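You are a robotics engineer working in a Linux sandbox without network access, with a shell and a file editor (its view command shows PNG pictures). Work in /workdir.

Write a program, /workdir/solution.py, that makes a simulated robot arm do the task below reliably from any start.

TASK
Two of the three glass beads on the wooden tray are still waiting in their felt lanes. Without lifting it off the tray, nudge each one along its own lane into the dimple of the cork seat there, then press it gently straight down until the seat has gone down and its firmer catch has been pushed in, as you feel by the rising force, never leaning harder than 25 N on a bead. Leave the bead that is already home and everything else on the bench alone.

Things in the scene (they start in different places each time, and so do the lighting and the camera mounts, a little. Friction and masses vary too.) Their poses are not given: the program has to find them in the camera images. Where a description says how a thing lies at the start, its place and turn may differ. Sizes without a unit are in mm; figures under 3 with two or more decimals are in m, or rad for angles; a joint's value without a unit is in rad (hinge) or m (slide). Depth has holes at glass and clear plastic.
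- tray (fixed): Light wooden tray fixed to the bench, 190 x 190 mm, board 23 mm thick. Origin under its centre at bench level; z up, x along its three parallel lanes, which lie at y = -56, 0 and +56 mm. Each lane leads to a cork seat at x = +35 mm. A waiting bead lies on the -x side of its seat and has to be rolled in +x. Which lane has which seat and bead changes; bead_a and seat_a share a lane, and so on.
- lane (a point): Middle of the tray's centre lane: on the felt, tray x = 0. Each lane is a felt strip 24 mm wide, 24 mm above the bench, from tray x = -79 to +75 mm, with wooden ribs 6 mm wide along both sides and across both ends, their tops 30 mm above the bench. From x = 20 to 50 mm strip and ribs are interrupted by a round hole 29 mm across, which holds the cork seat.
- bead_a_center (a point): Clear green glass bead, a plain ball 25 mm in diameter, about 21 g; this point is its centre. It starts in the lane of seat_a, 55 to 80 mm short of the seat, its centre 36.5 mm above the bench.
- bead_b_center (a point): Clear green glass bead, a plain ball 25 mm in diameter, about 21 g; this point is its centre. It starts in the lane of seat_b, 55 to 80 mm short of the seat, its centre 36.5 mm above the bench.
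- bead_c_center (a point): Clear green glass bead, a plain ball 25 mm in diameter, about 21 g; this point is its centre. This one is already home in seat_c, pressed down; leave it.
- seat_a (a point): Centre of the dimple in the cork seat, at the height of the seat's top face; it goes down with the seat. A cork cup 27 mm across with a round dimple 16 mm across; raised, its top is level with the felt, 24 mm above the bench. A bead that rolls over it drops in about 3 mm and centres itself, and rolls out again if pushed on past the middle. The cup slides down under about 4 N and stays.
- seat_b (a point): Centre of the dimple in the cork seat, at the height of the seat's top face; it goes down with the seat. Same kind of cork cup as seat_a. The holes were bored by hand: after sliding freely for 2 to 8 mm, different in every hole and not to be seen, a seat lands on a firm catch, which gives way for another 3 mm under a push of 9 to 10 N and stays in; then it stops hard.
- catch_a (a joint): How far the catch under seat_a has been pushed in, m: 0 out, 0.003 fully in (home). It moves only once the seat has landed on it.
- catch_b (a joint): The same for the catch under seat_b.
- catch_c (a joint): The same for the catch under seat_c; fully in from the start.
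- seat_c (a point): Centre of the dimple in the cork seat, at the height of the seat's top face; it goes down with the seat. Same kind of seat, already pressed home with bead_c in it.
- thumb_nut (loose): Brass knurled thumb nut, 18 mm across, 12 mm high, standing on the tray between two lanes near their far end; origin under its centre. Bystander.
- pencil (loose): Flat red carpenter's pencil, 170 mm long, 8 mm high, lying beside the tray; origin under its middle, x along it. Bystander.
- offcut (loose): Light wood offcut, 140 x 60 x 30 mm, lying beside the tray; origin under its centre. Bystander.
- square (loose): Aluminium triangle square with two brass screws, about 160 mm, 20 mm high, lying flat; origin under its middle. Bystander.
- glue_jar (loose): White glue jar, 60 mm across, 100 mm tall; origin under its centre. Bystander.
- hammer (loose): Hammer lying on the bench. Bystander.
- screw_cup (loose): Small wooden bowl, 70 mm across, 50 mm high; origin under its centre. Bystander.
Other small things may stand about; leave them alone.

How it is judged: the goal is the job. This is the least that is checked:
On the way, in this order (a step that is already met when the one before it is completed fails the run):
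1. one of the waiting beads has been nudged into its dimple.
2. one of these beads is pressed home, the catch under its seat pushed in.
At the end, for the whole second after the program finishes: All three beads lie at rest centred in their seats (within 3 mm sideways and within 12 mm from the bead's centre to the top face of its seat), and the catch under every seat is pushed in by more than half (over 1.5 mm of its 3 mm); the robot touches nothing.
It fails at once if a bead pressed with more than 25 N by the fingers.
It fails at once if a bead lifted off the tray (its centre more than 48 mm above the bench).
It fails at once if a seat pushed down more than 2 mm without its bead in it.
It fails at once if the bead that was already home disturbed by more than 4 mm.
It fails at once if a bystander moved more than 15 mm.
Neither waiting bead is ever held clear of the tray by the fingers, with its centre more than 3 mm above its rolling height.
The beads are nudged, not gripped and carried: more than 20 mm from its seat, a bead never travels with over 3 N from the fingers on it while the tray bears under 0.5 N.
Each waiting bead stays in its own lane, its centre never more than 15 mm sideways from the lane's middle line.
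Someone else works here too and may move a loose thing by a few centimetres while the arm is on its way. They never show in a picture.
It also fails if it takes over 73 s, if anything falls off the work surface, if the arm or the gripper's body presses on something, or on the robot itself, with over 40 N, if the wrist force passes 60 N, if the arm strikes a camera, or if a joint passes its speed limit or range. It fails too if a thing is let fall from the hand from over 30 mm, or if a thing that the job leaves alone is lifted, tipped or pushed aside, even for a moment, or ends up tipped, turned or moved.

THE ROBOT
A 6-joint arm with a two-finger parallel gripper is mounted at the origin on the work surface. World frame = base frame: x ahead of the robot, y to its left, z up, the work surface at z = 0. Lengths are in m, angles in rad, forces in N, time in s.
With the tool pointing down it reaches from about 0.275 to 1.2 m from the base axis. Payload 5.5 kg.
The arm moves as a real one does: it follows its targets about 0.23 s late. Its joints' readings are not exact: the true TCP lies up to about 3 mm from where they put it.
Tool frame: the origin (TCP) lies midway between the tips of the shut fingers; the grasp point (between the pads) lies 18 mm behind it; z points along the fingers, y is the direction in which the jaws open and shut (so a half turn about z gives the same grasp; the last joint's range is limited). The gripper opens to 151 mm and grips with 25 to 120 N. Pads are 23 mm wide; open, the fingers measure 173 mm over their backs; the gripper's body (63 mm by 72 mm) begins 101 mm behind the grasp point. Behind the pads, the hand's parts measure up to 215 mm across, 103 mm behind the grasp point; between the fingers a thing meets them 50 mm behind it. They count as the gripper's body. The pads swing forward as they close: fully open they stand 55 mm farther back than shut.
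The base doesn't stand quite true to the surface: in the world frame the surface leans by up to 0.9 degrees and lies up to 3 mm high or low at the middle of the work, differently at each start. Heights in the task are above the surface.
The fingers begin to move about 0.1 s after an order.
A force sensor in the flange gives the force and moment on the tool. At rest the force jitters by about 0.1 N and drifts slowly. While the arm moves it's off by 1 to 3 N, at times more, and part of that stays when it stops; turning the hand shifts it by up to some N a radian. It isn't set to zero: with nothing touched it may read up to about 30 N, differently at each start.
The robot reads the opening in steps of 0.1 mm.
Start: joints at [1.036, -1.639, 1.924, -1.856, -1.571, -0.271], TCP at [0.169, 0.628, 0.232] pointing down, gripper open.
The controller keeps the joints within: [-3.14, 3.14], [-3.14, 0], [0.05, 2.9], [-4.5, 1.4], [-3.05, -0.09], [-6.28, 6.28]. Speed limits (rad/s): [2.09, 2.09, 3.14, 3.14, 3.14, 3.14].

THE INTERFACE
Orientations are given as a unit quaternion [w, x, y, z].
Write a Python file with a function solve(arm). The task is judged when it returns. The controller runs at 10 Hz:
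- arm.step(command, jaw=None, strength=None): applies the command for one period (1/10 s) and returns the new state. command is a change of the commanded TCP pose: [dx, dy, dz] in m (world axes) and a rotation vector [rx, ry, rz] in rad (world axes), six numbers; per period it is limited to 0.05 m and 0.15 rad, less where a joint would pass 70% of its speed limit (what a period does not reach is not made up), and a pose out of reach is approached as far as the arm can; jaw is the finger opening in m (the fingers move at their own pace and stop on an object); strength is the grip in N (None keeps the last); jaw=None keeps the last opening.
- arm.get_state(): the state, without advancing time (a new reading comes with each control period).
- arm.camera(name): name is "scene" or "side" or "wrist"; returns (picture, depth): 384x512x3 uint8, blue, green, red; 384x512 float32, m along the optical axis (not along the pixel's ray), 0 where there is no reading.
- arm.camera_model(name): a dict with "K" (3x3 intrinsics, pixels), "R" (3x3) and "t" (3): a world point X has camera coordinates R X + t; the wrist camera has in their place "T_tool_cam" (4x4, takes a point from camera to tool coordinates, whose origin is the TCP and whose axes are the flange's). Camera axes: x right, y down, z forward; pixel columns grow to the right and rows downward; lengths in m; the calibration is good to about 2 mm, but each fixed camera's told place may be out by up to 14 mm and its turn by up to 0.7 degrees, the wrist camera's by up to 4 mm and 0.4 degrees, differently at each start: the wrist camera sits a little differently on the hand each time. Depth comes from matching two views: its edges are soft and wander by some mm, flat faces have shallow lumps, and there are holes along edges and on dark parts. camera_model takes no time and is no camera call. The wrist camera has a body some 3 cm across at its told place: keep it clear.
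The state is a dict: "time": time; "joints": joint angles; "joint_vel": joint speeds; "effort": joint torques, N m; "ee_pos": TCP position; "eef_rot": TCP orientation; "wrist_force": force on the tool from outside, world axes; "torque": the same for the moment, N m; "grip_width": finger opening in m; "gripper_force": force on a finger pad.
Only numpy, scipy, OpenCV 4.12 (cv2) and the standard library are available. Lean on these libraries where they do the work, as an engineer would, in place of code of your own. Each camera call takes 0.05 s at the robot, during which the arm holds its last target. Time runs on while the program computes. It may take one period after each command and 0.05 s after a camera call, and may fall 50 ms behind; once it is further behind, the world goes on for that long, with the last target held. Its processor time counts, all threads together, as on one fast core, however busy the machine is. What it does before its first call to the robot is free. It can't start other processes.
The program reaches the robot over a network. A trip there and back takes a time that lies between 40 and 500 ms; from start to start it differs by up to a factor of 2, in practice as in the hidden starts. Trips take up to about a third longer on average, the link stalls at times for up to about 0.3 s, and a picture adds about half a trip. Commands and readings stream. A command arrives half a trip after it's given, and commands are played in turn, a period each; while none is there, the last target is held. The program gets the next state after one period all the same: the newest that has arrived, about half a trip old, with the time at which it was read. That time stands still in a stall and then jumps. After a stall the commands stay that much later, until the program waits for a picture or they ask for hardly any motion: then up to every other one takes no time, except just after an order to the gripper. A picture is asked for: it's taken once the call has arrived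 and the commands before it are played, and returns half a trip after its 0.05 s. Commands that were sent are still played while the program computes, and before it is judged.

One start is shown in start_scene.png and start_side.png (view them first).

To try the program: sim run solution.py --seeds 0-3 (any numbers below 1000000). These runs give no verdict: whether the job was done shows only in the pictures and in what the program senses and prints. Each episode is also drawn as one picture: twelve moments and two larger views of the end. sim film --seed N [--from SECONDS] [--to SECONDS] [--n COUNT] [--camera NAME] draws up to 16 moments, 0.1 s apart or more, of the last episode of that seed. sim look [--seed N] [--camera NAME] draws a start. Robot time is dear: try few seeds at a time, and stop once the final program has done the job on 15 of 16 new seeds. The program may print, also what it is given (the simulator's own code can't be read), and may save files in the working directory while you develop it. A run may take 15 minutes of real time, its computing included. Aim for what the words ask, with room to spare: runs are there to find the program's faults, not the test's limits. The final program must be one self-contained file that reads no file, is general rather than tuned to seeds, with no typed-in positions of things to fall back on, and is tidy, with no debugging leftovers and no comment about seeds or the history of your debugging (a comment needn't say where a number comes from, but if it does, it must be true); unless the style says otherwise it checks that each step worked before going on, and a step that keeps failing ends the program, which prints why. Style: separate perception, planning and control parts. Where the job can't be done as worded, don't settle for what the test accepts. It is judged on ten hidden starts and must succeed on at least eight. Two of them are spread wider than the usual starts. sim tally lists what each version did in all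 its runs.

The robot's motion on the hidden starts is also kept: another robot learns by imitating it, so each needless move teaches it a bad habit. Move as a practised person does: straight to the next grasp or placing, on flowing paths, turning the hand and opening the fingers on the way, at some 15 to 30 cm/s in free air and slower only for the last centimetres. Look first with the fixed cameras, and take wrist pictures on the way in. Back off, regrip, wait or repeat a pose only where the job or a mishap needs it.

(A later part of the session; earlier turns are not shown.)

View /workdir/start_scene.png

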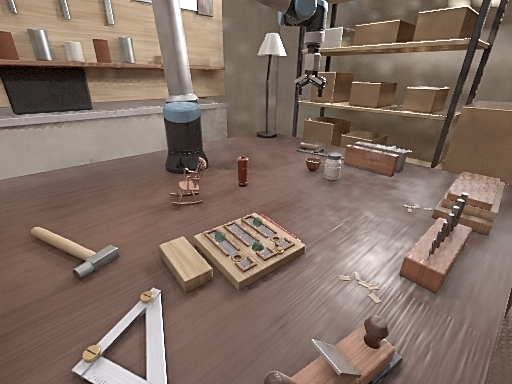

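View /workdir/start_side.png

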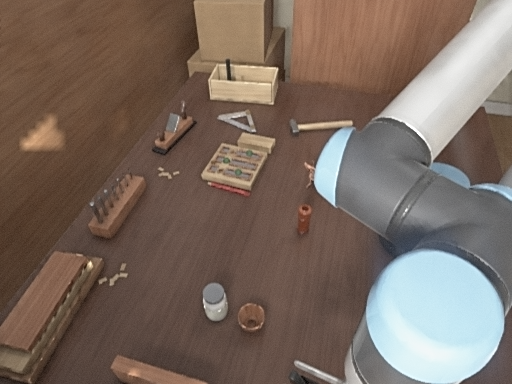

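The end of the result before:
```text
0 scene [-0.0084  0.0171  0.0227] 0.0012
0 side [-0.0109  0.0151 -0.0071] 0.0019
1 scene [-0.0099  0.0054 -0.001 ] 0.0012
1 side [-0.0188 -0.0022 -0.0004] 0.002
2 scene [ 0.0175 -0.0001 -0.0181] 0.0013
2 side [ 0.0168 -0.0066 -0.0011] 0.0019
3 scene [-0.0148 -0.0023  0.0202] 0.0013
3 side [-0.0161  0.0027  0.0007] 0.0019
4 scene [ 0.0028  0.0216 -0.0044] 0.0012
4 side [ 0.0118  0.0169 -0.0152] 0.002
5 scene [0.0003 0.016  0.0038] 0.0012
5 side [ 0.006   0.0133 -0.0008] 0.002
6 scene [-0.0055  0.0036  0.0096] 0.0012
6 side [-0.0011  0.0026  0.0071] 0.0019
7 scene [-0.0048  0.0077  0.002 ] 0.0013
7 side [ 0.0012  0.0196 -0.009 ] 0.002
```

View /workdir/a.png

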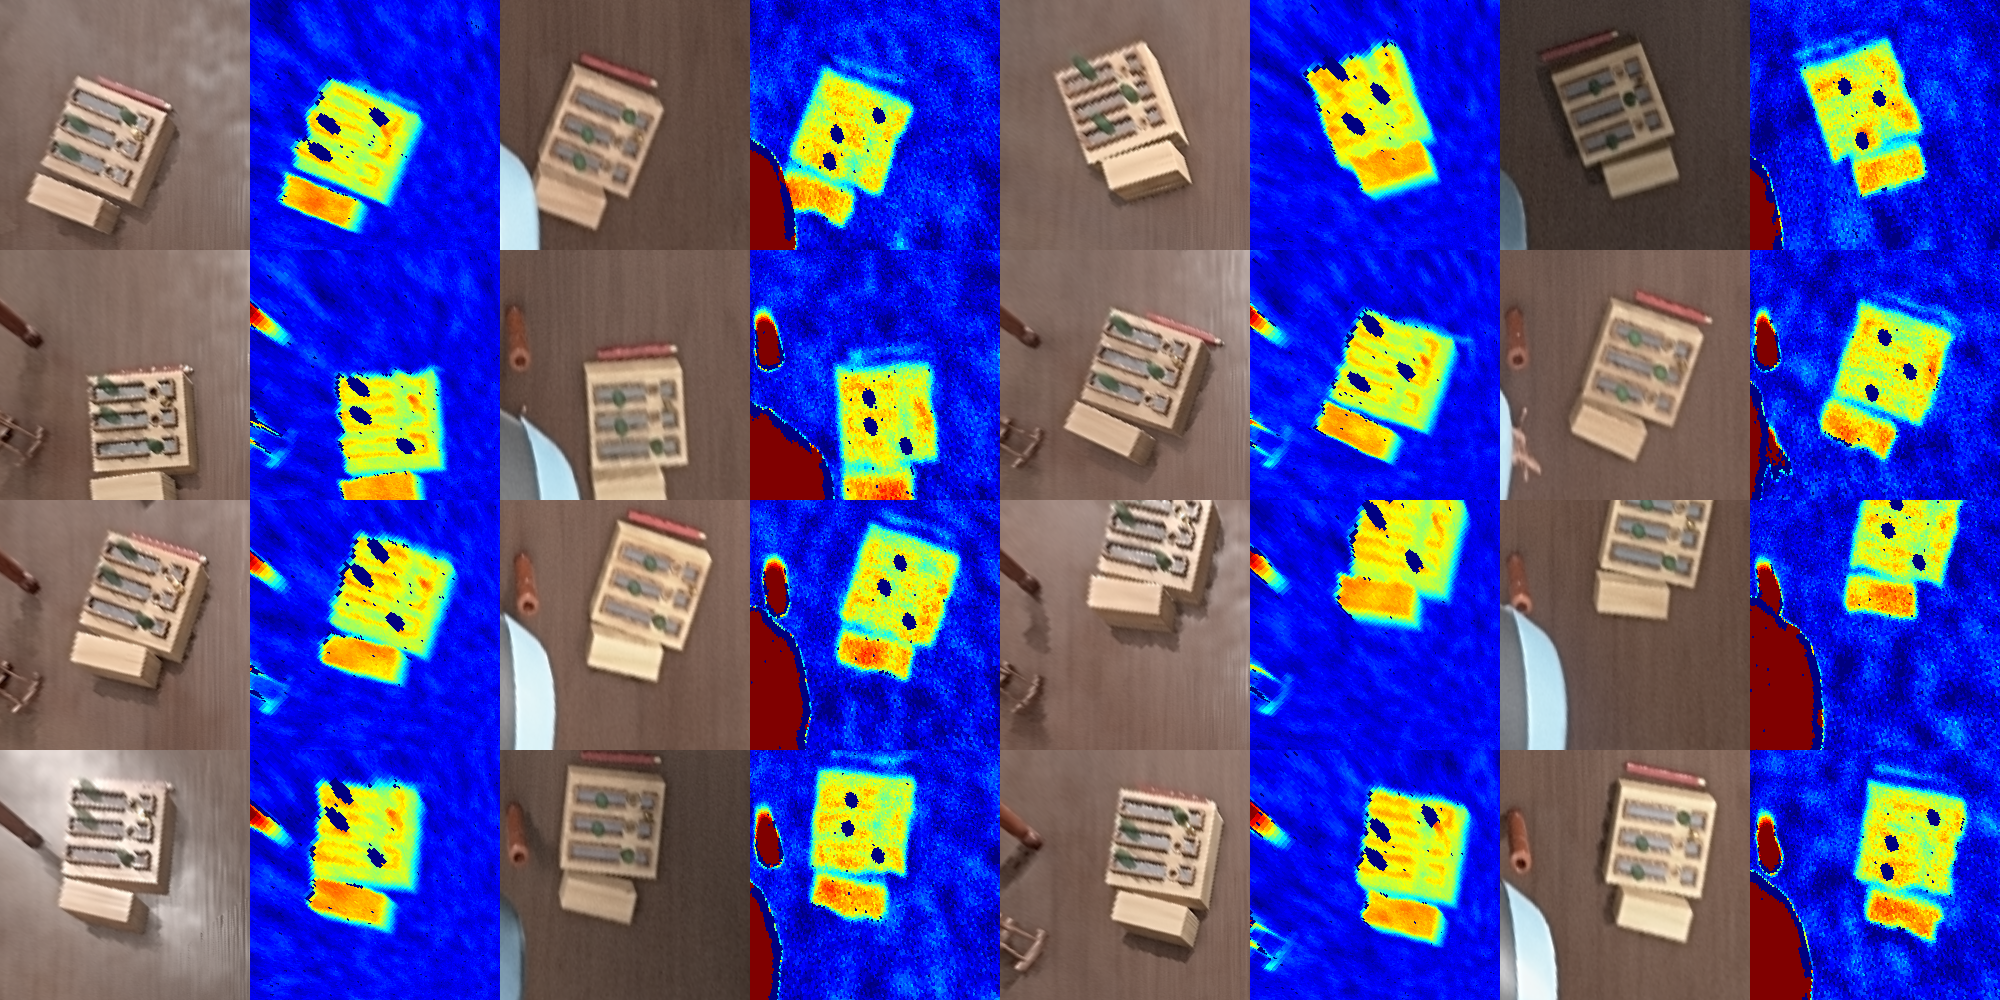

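```bash
cd /workdir; cat > ex1.py <<'E'
import numpy as np, pickle
from scipy.spatial.transform import Rotation as Rot
def rot(s): q=s["eef_rot"]; return Rot.from_quat([q[1],q[2],q[3],q[0]])
def down(y): return Rot.from_euler("z",y)*Rot.from_euler("x",np.pi)
def solve(arm):
    s=arm.get_state(); P=[s["ee_pos"].copy(),rot(s)]; log=[]; pics=[]
    def go(p,R,T,jaw=None):
        p0,R0=P; dr=(R*R0.inv()).as_rotvec(); n=int(T*10); l=0
        for i in range(1,n+1):
            u=i/n; u=u*u*(3-2*u)
            log.append(arm.step(np.r_[(np.array(p)-p0)*(u-l),dr*(u-l)],jaw=jaw)); l=u
        P[:]=np.array(p),R
    def snap():
        for _ in range(6): log.append(arm.step(np.zeros(6)))
        pics.append((arm.camera("wrist"),arm.get_state(),arm.camera("scene"),arm.camera("side")))
        print(P[0],pics[-1][1]["ee_pos"],pics[-1][1]["wrist_force"],pics[-1][1]["grip_width"])
    y=-.42; e=np.array([np.cos(y),np.sin(y),0]); c=np.array([.52,-.075,0])
    go(c-.04*e+[0,0,.2],down(y),3.5,0.); snap()
    go(c-.06*e+[0,0,.12],down(y),1); snap()
    go(c-.07*e+[0,0,.07],down(y),1); snap()
    go(c-.07*e+[0,0,.07],down(y+1.57),2); snap()
    go([.9,-.39,.3],down(-.83),3); snap()
    go([.9,-.39,.3],down(-.83+1.57),2); snap()
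    pickle.dump((pics,log,{n:arm.camera_model(n) for n in("wrist","scene","side")}),open("/workdir/data/ex1.pkl","wb"))
E
sim run ex1.py --seeds 0; cat > v3.py <<'E'
import pickle,cv2,numpy as np
pics,log,m=pickle.load(open("data/ex1.pkl","rb"))
up=lambda i:cv2.resize(i,None,fx=2,fy=2,interpolation=cv2.INTER_CUBIC)
cv2.imwrite("a.png",np.vstack([np.hstack([up(p[0][0]),up(cv2.applyColorMap(np.clip((p[0][1]-.15)*900,0,255).astype('u1'),cv2.COLORMAP_JET))]) for p in pics[:3]]))
cv2.imwrite("b.png",np.hstack([up(p[2][0]) for p in pics[4:]]))
E
python3 v3.py
```

View /workdir/a.png

View /workdir/b.png

```text
seed 0: ran (21.08 s)
  peaks (forces smoothed over 0.04 s; joint_speed as a share of its limit): {'wrist_N': 0.67, 'joint_speed': 0.38}
  printed:
    [ 0.48347644 -0.05868958  0.2       ] [ 0.48346405 -0.058658    0.2000026 ] [ 10.69458309  -2.86597047 -13.24340156] 0.0
    [ 0.46521466 -0.05053437  0.12      ] [ 0.46521969 -0.05053264  0.12002976] [ 11.08743549  -3.05192918 -13.59282904] 0.0
    [ 0.45608377 -0.04645677  0.07      ] [ 0.4560867  -0.04645661  0.07002077] [ 10.55609163  -3.57380258 -12.92010713] 0.0
    [ 0.45608377 -0.04645677  0.07      ] [ 0.45608478 -0.04645306  0.07000457] [  5.40472508   7.79670268 -13.48692102] 0.0
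    [ 0.9  -0.39  0.3 ] [ 0.89997638 -0.3899807   0.29998618] [  9.42216549  -5.60332322 -13.46326165] 0.0
    [ 0.9  -0.39  0.3 ] [ 0.89999962 -0.38999991  0.30000413] [  8.76505296   5.9578554  -13.89757235] -0.0
seed 0 drawn, picture: /workdir/pics/film_9_0.png
1 run
```

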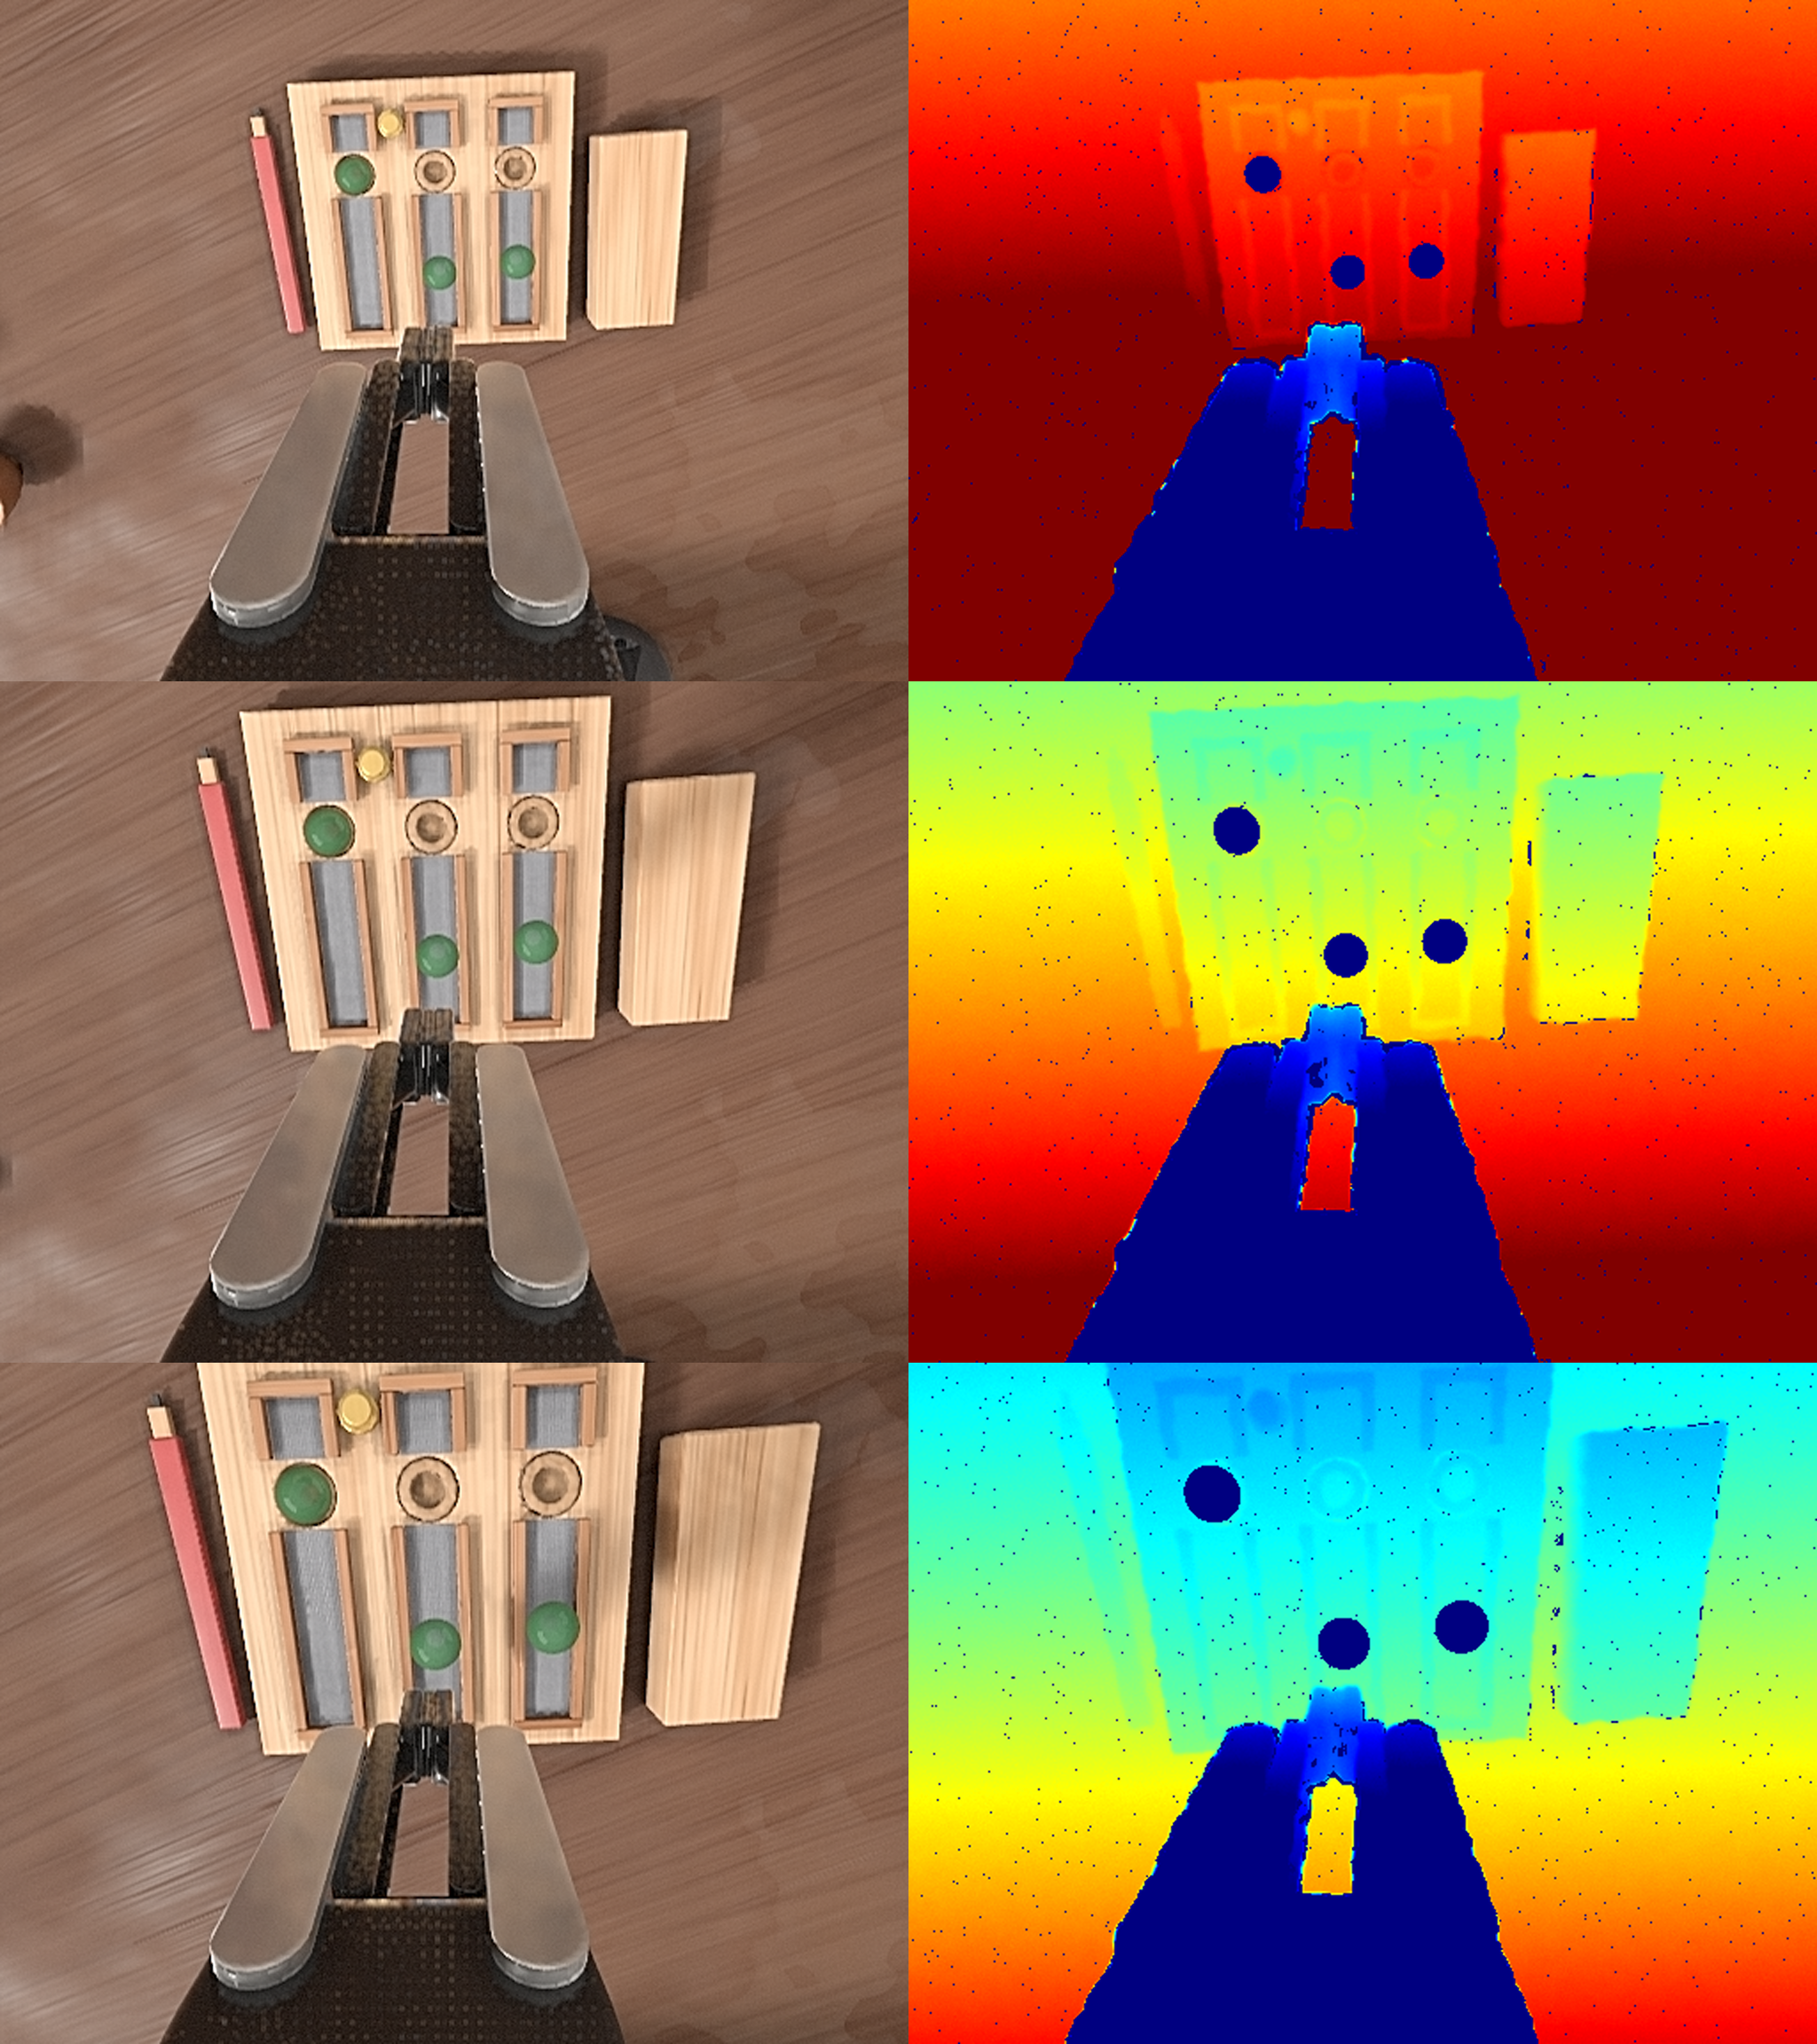

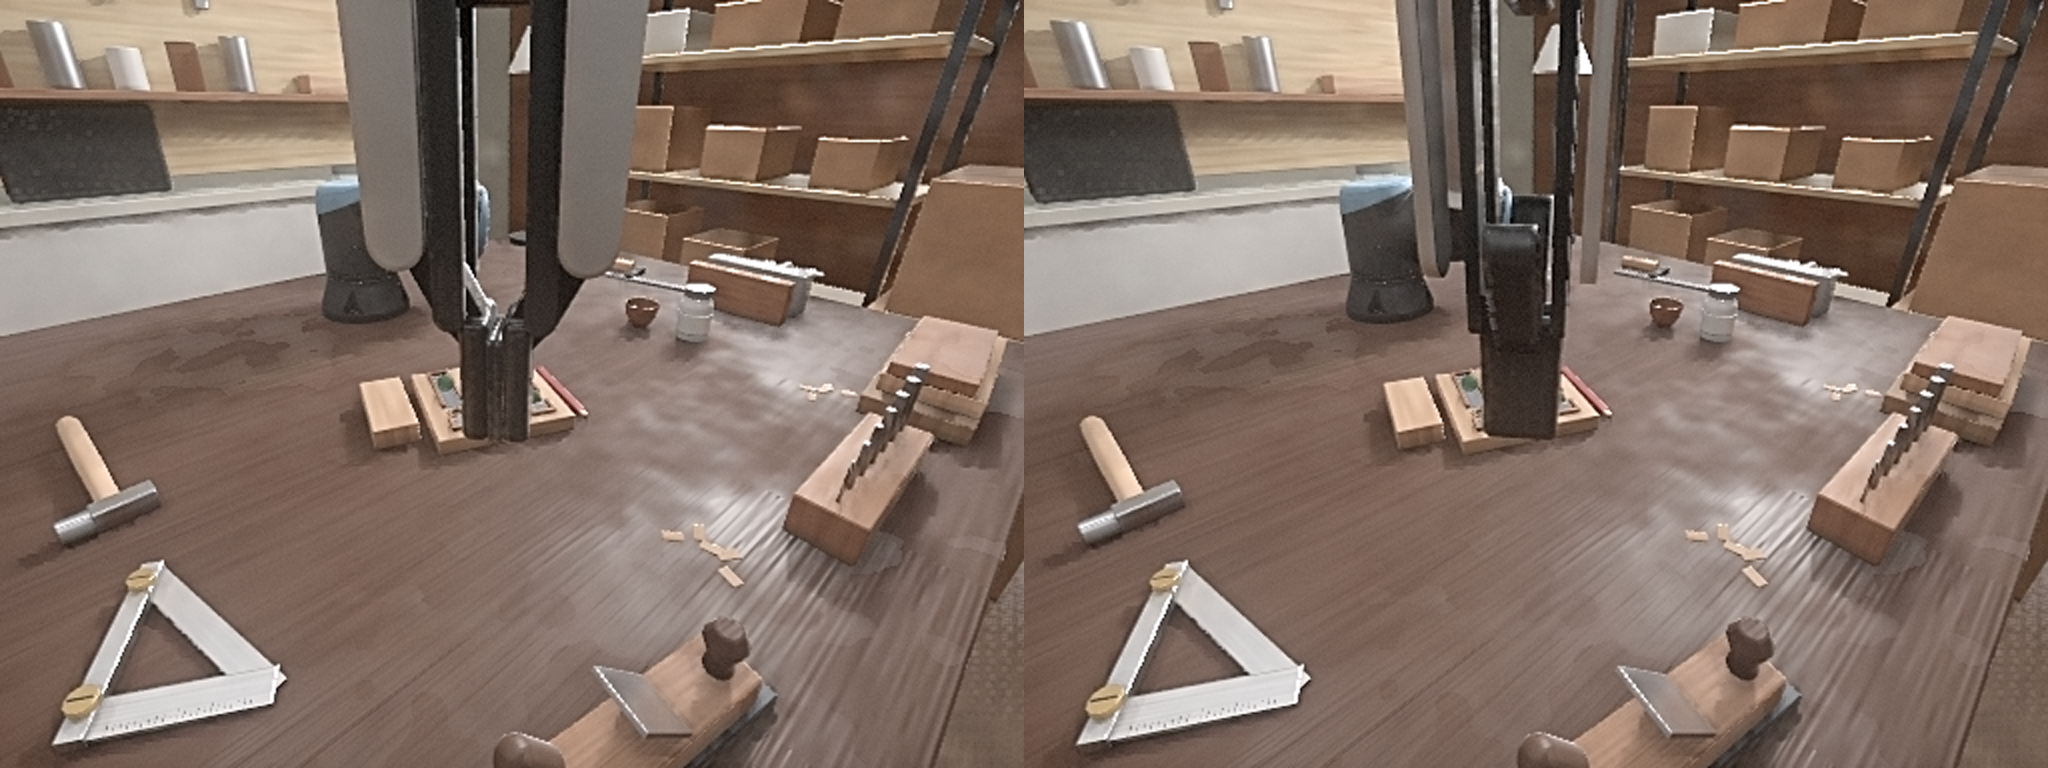

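```bash
cd /workdir; cat > v4.py <<'E'
import pickle,cv2,numpy as np
from scipy.spatial.transform import Rotation as Rot
np.set_printoptions(precision=4,suppress=True,linewidth=200)
pics,log,m=pickle.load(open("data/ex1.pkl","rb"))
K=m["wrist"]["K"];T=m["wrist"]["T_tool_cam"]
v,u=np.mgrid[:384,:512]
out=[];o2=[]
for (im,dep),s,_,_ in pics[:4]:
    P=np.stack([(u-K[0,2])/K[0,0]*dep,(v-K[1,2])/K[1,1]*dep,dep],-1)
    Tl=P@T[:3,:3].T+T[:3,3]; q=s["eef_rot"];R=Rot.from_quat([*q[1:],q[0]]).as_matrix()
    X=Tl@R.T+s["ee_pos"]
    ok=(dep>0)&(abs(X[...,2])<.012)
    Q=X[ok]; A=np.c_[Q[:,:2]-[.52,-.075],np.ones(len(Q))]; k=np.ones(len(Q),bool)
    for th in(.01,.005,.003,.002,.002):
        c=np.linalg.lstsq(A[k],Q[k,2],rcond=None)[0]; k=abs(A@c-Q[:,2])<th
    H=X[...,2]-(X[...,:2]-[.52,-.075])@c[:2]-c[2]
    print(c,(A@c-Q[:,2])[k].std(),np.histogram(H[dep>0],np.arange(.018,.034,.001))[0])
    n,l,st,ce=cv2.connectedComponentsWithStats((dep==0).astype('u1'))
    for i in range(1,n):
        if 200<st[i,4]<2000 and st[i,4]>.7*st[i,2]*st[i,3]:
            rays=np.c_[u[l==i],v[l==i],np.ones(st[i,4])]@np.linalg.inv(K).T; nr=np.linalg.norm(rays,axis=1)
            w=1/nr**3/K[0,0]**2; d=(rays/nr[:,None]*w[:,None]).sum(0); d/=np.linalg.norm(d)
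            al=np.arccos(1-w.sum()/2/np.pi); C=d*.0125/np.sin(al)
            W=R@(T[:3,:3]@C+T[:3,3])+s["ee_pos"]; o=R@T[:3,3]+s["ee_pos"]
            print("  bead",W,o+(W-o)*(.0365+c[2]-o[2])/(W[2]-o[2]))
    print(np.round(Tl[180:215:2,240]*1000,1).T)
    out.append(np.vstack([cv2.resize(im[165:245,200:280],None,fx=6,fy=6,interpolation=cv2.INTER_NEAREST),cv2.resize(cv2.applyColorMap(np.clip((dep[165:245,200:280]-.19)*3000,0,255).astype('u1'),2),None,fx=6,fy=6,interpolation=cv2.INTER_NEAREST),cv2.resize(cv2.applyColorMap(np.clip(H*7000+20,0,255).astype('u1'),2),(480,360))]))
for y in(-.0105,0,.0105):
    p=K@(np.linalg.inv(T)@[.0115,y,0,1])[:3];print(p[:2]/p[2],p[2])
cv2.imwrite("a.png",np.hstack(out))
for s in log[:42]: print(round(s["time"],3),s["ee_pos"],s["wrist_force"],s["grip_width"])
E
python3 v4.py
```

View /workdir/a.png

```text
[0.0024 0.0141 0.0045] 0.0008076534349664568 [ 285  322  389 1330 4204 5685 3338 1348  802  899 1688 2988 2253  557   76   54]
  bead [ 0.56   -0.0311  0.0279] [ 0.5601 -0.0336  0.041 ]
  bead [ 0.4596 -0.1123  0.0415] [ 0.4595 -0.1123  0.041 ]
  bead [ 0.474  -0.0576  0.0378] [ 0.4748 -0.058   0.041 ]
[[-48.6 -43.   -6.    9.1  10.   10.8  10.7  10.9  10.4  10.7  10.3  10.1   8.7   6.9   5.8   4.6   3.    1.8]
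 [ -7.2  -6.1  -1.2   0.9   1.2   1.5   1.6   1.8   1.9   2.1   2.2   2.3   2.3   2.2   2.2   2.2   2.2   2.2]
 [169.3 146.2  40.2  -4.5 -11.1 -17.  -20.6 -24.8 -27.2 -31.4 -33.8 -36.7 -36.8 -36.2 -36.9 -37.3 -37.2 -37.7]]
[0.0023 0.0142 0.0045] 0.0007408125261000788 [ 393  359  512 1931 7201 9536 5130 1729 1033 1065 2355 5503 3900  683   61   46]
  bead [ 0.5599 -0.0315  0.0286] [ 0.5594 -0.0342  0.041 ]
  bead [ 0.4591 -0.1127  0.0407] [ 0.4592 -0.1127  0.041 ]
  bead [ 0.4744 -0.0584  0.0403] [ 0.4745 -0.0585  0.041 ]
[[-20.9 -14.6   4.1  10.2  10.1  10.7  10.6  10.3  10.5  10.6  10.6  10.    9.    7.6   6.2   4.8   3.3   1.2]
 [ -3.6  -2.5   0.1   1.1   1.2   1.5   1.6   1.7   1.9   2.1   2.2   2.3   2.3   2.3   2.3   2.2   2.2   2.1]
 [ 92.4  68.9  13.   -7.5 -11.4 -16.9 -20.5 -23.3 -27.5 -31.2 -34.6 -36.6 -37.6 -37.6 -37.7 -37.8 -37.7 -36.5]]
[0.0023 0.0142 0.0045] 0.0006930058521382494 [  534   451   534  2115  9189 12805  6976  2169  1227  1315  3020  7990  5980   902    71    74]
  bead [ 0.56   -0.0315  0.0276] [ 0.5588 -0.0347  0.041 ]
  bead [ 0.4589 -0.1129  0.0401] [ 0.4591 -0.1128  0.041 ]
  bead [ 0.4738 -0.0584  0.0387] [ 0.4744 -0.0588  0.041 ]
[[  -2.9   -2.4    6.1    9.9    9.4   10.4   10.5   10.4   11.    10.5    9.7    9.6   92.5    7.7    6.     4.4    2.8    1.2]
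 [  -1.2   -0.9    0.4    1.     1.1    1.4    1.6    1.7    2.     2.     2.1    2.2   11.3    2.3    2.2    2.2    2.2    2.1]
 [  42.1   35.6    7.7   -6.6   -9.5  -16.1  -20.2  -23.6  -28.7  -31.   -32.6  -35.5 -223.3  -37.8  -37.2  -37.1  -36.6  -36.5]]
[-0.0055  0.0098  0.0041] 0.0007010622809209166 [  296   284   367  1507  7181 10121  5162  1518   940  1006  1516  2818  1828   306    67    45]
  bead [ 0.5627 -0.0337  0.0275] [ 0.5598 -0.0304  0.0406]
  bead [ 0.4766 -0.0596  0.0409] [ 0.4765 -0.0598  0.0406]
[[  -2.2   -3.6   92.5    9.8    9.9   10.7   10.9   11.4   11.3   10.5   10.2    9.8    8.5    7.7    5.8    4.6    2.9    1.4]
 [  -1.1   -1.1   11.3    1.     1.2    1.5    1.6    1.8    2.     2.     2.2    2.2    2.2    2.3    2.2    2.2    2.2    2.1]
 [  40.2   39.  -223.3   -6.5  -10.8  -16.9  -21.1  -26.   -29.3  -30.9  -33.8  -36.   -36.4  -37.9  -36.8  -37.3  -36.8  -36.8]]
[225.3429 180.9495] 0.2375673142637825
[239.0097 180.9536] 0.23756366791594433
[252.6768 180.9576] 0.23756002156810616
0.05 [0.1695 0.6275 0.232 ] [  4.3514   7.9348 -13.2594] 0.15078
0.15 [0.1695 0.6275 0.232 ] [  4.3567   8.2806 -13.3042] 0.15078
0.258 [0.1698 0.6268 0.232 ] [  3.9464   8.6165 -13.4862] 0.140805
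0.35 [0.1707 0.6249 0.2319] [  3.7945   9.1646 -12.7705] 0.128205
0.45 [0.1727 0.6206 0.2317] [  4.3268   8.2499 -13.0962] 0.11130000000000001
0.542 [0.1752 0.6152 0.2315] [  3.5491   8.6255 -14.5446] 0.09313500000000001
0.642 [0.1791 0.6068 0.2311] [  4.1595   9.8285 -13.0766] 0.07518
0.717 [0.1829 0.5985 0.2307] [  3.798    8.4952 -14.1694] 0.06321
0.85 [0.1915 0.5803 0.23  ] [  5.4806   7.3024 -13.1775] 0.04179
0.942 [0.1985 0.5654 0.2294] [  4.6837   6.8926 -14.3011] 0.027195
1.058 [0.2086 0.5437 0.2284] [  5.3796   9.1147 -13.5267] 0.008505
1.15 [0.2174 0.5248 0.2276] [  6.9033   7.9728 -13.6568] 0.000105
1.25 [0.2278 0.5026 0.2267] [  6.0612   7.5669 -13.0816] 0.0
1.342 [0.2379 0.4808 0.2257] [  6.3187   7.8768 -15.2133] -0.0
1.458 [0.2516 0.4514 0.2244] [  7.7958   6.5409 -14.538 ] 0.0
1.55 [0.2628 0.4273 0.2232] [  7.7894   7.8328 -13.2854] 0.0
1.658 [0.2765 0.3977 0.2219] [  8.8966   6.5822 -12.8442] 0.0
1.75 [0.2884 0.372  0.2206] [  8.7752   7.2003 -14.414 ] 0.0
1.85 [0.3016 0.3435 0.2192] [ 10.5397   4.8765 -14.223 ] 0.0
1.958 [0.316  0.3122 0.2177] [ 11.0246   3.4027 -13.7528] 0.0
2.05 [0.3283 0.2855 0.2164] [ 12.1355   4.1981 -13.2542] 0.0
2.15 [0.3416 0.2564 0.2149] [  9.3334   4.7833 -14.2148] 0.0
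2.25 [0.3548 0.2276 0.2135] [ 11.147    2.7963 -12.1282] 0.0
2.35 [0.3679 0.1991 0.2121] [ 11.1631   2.0721 -14.3926] 0.0
2.45 [0.3806 0.1711 0.2107] [ 10.8066   3.0024 -14.0404] 0.0
2.558 [0.394  0.1417 0.2094] [ 11.1975   1.0121 -12.6983] 0.0
2.658 [0.4059 0.1154 0.2082] [ 11.2707   0.5217 -13.553 ] -0.0
2.742 [0.4153 0.0944 0.2072] [ 11.8092   1.604  -15.3946] 0.0
2.85 [0.427  0.0684 0.206 ] [ 11.7885  -2.1968 -12.7352] 0.0
2.95 [0.437 0.046 0.205] [ 12.0989  -1.0257 -12.4918] 0.0
3.05 [0.4463 0.0253 0.204 ] [ 11.7521  -2.9748 -12.6292] 0.0
3.142 [0.454  0.008  0.2032] [ 11.068   -2.6745 -13.3472] 0.0
3.25 [ 0.4621 -0.0102  0.2024] [ 11.4593  -3.0315 -12.8335] 0.0
3.358 [ 0.469  -0.0257  0.2016] [ 10.6436  -4.4281 -14.0701] 0.0
3.458 [ 0.4742 -0.0375  0.2011] [ 10.8739  -2.522  -12.763 ] 0.0
3.558 [ 0.4781 -0.0464  0.2006] [ 11.4075  -4.6062 -14.1032] 0.0
3.65 [ 0.4806 -0.0521  0.2003] [ 10.5909  -3.5733 -14.2692] 0.0
3.75 [ 0.4822 -0.0557  0.2002] [ 10.8294  -3.1251 -14.4078] 0.0
3.85 [ 0.4829 -0.0574  0.2001] [ 10.8299  -3.6931 -13.3973] 0.0
3.95 [ 0.4832 -0.0582  0.2   ] [ 10.5091  -3.1498 -13.6107] 0.0
4.05 [ 0.4834 -0.0585  0.2   ] [ 10.4523  -3.0534 -13.63  ] 0.0
4.775 [ 0.4835 -0.0587  0.2   ] [ 10.4336  -3.0729 -13.5315] -0.0
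```

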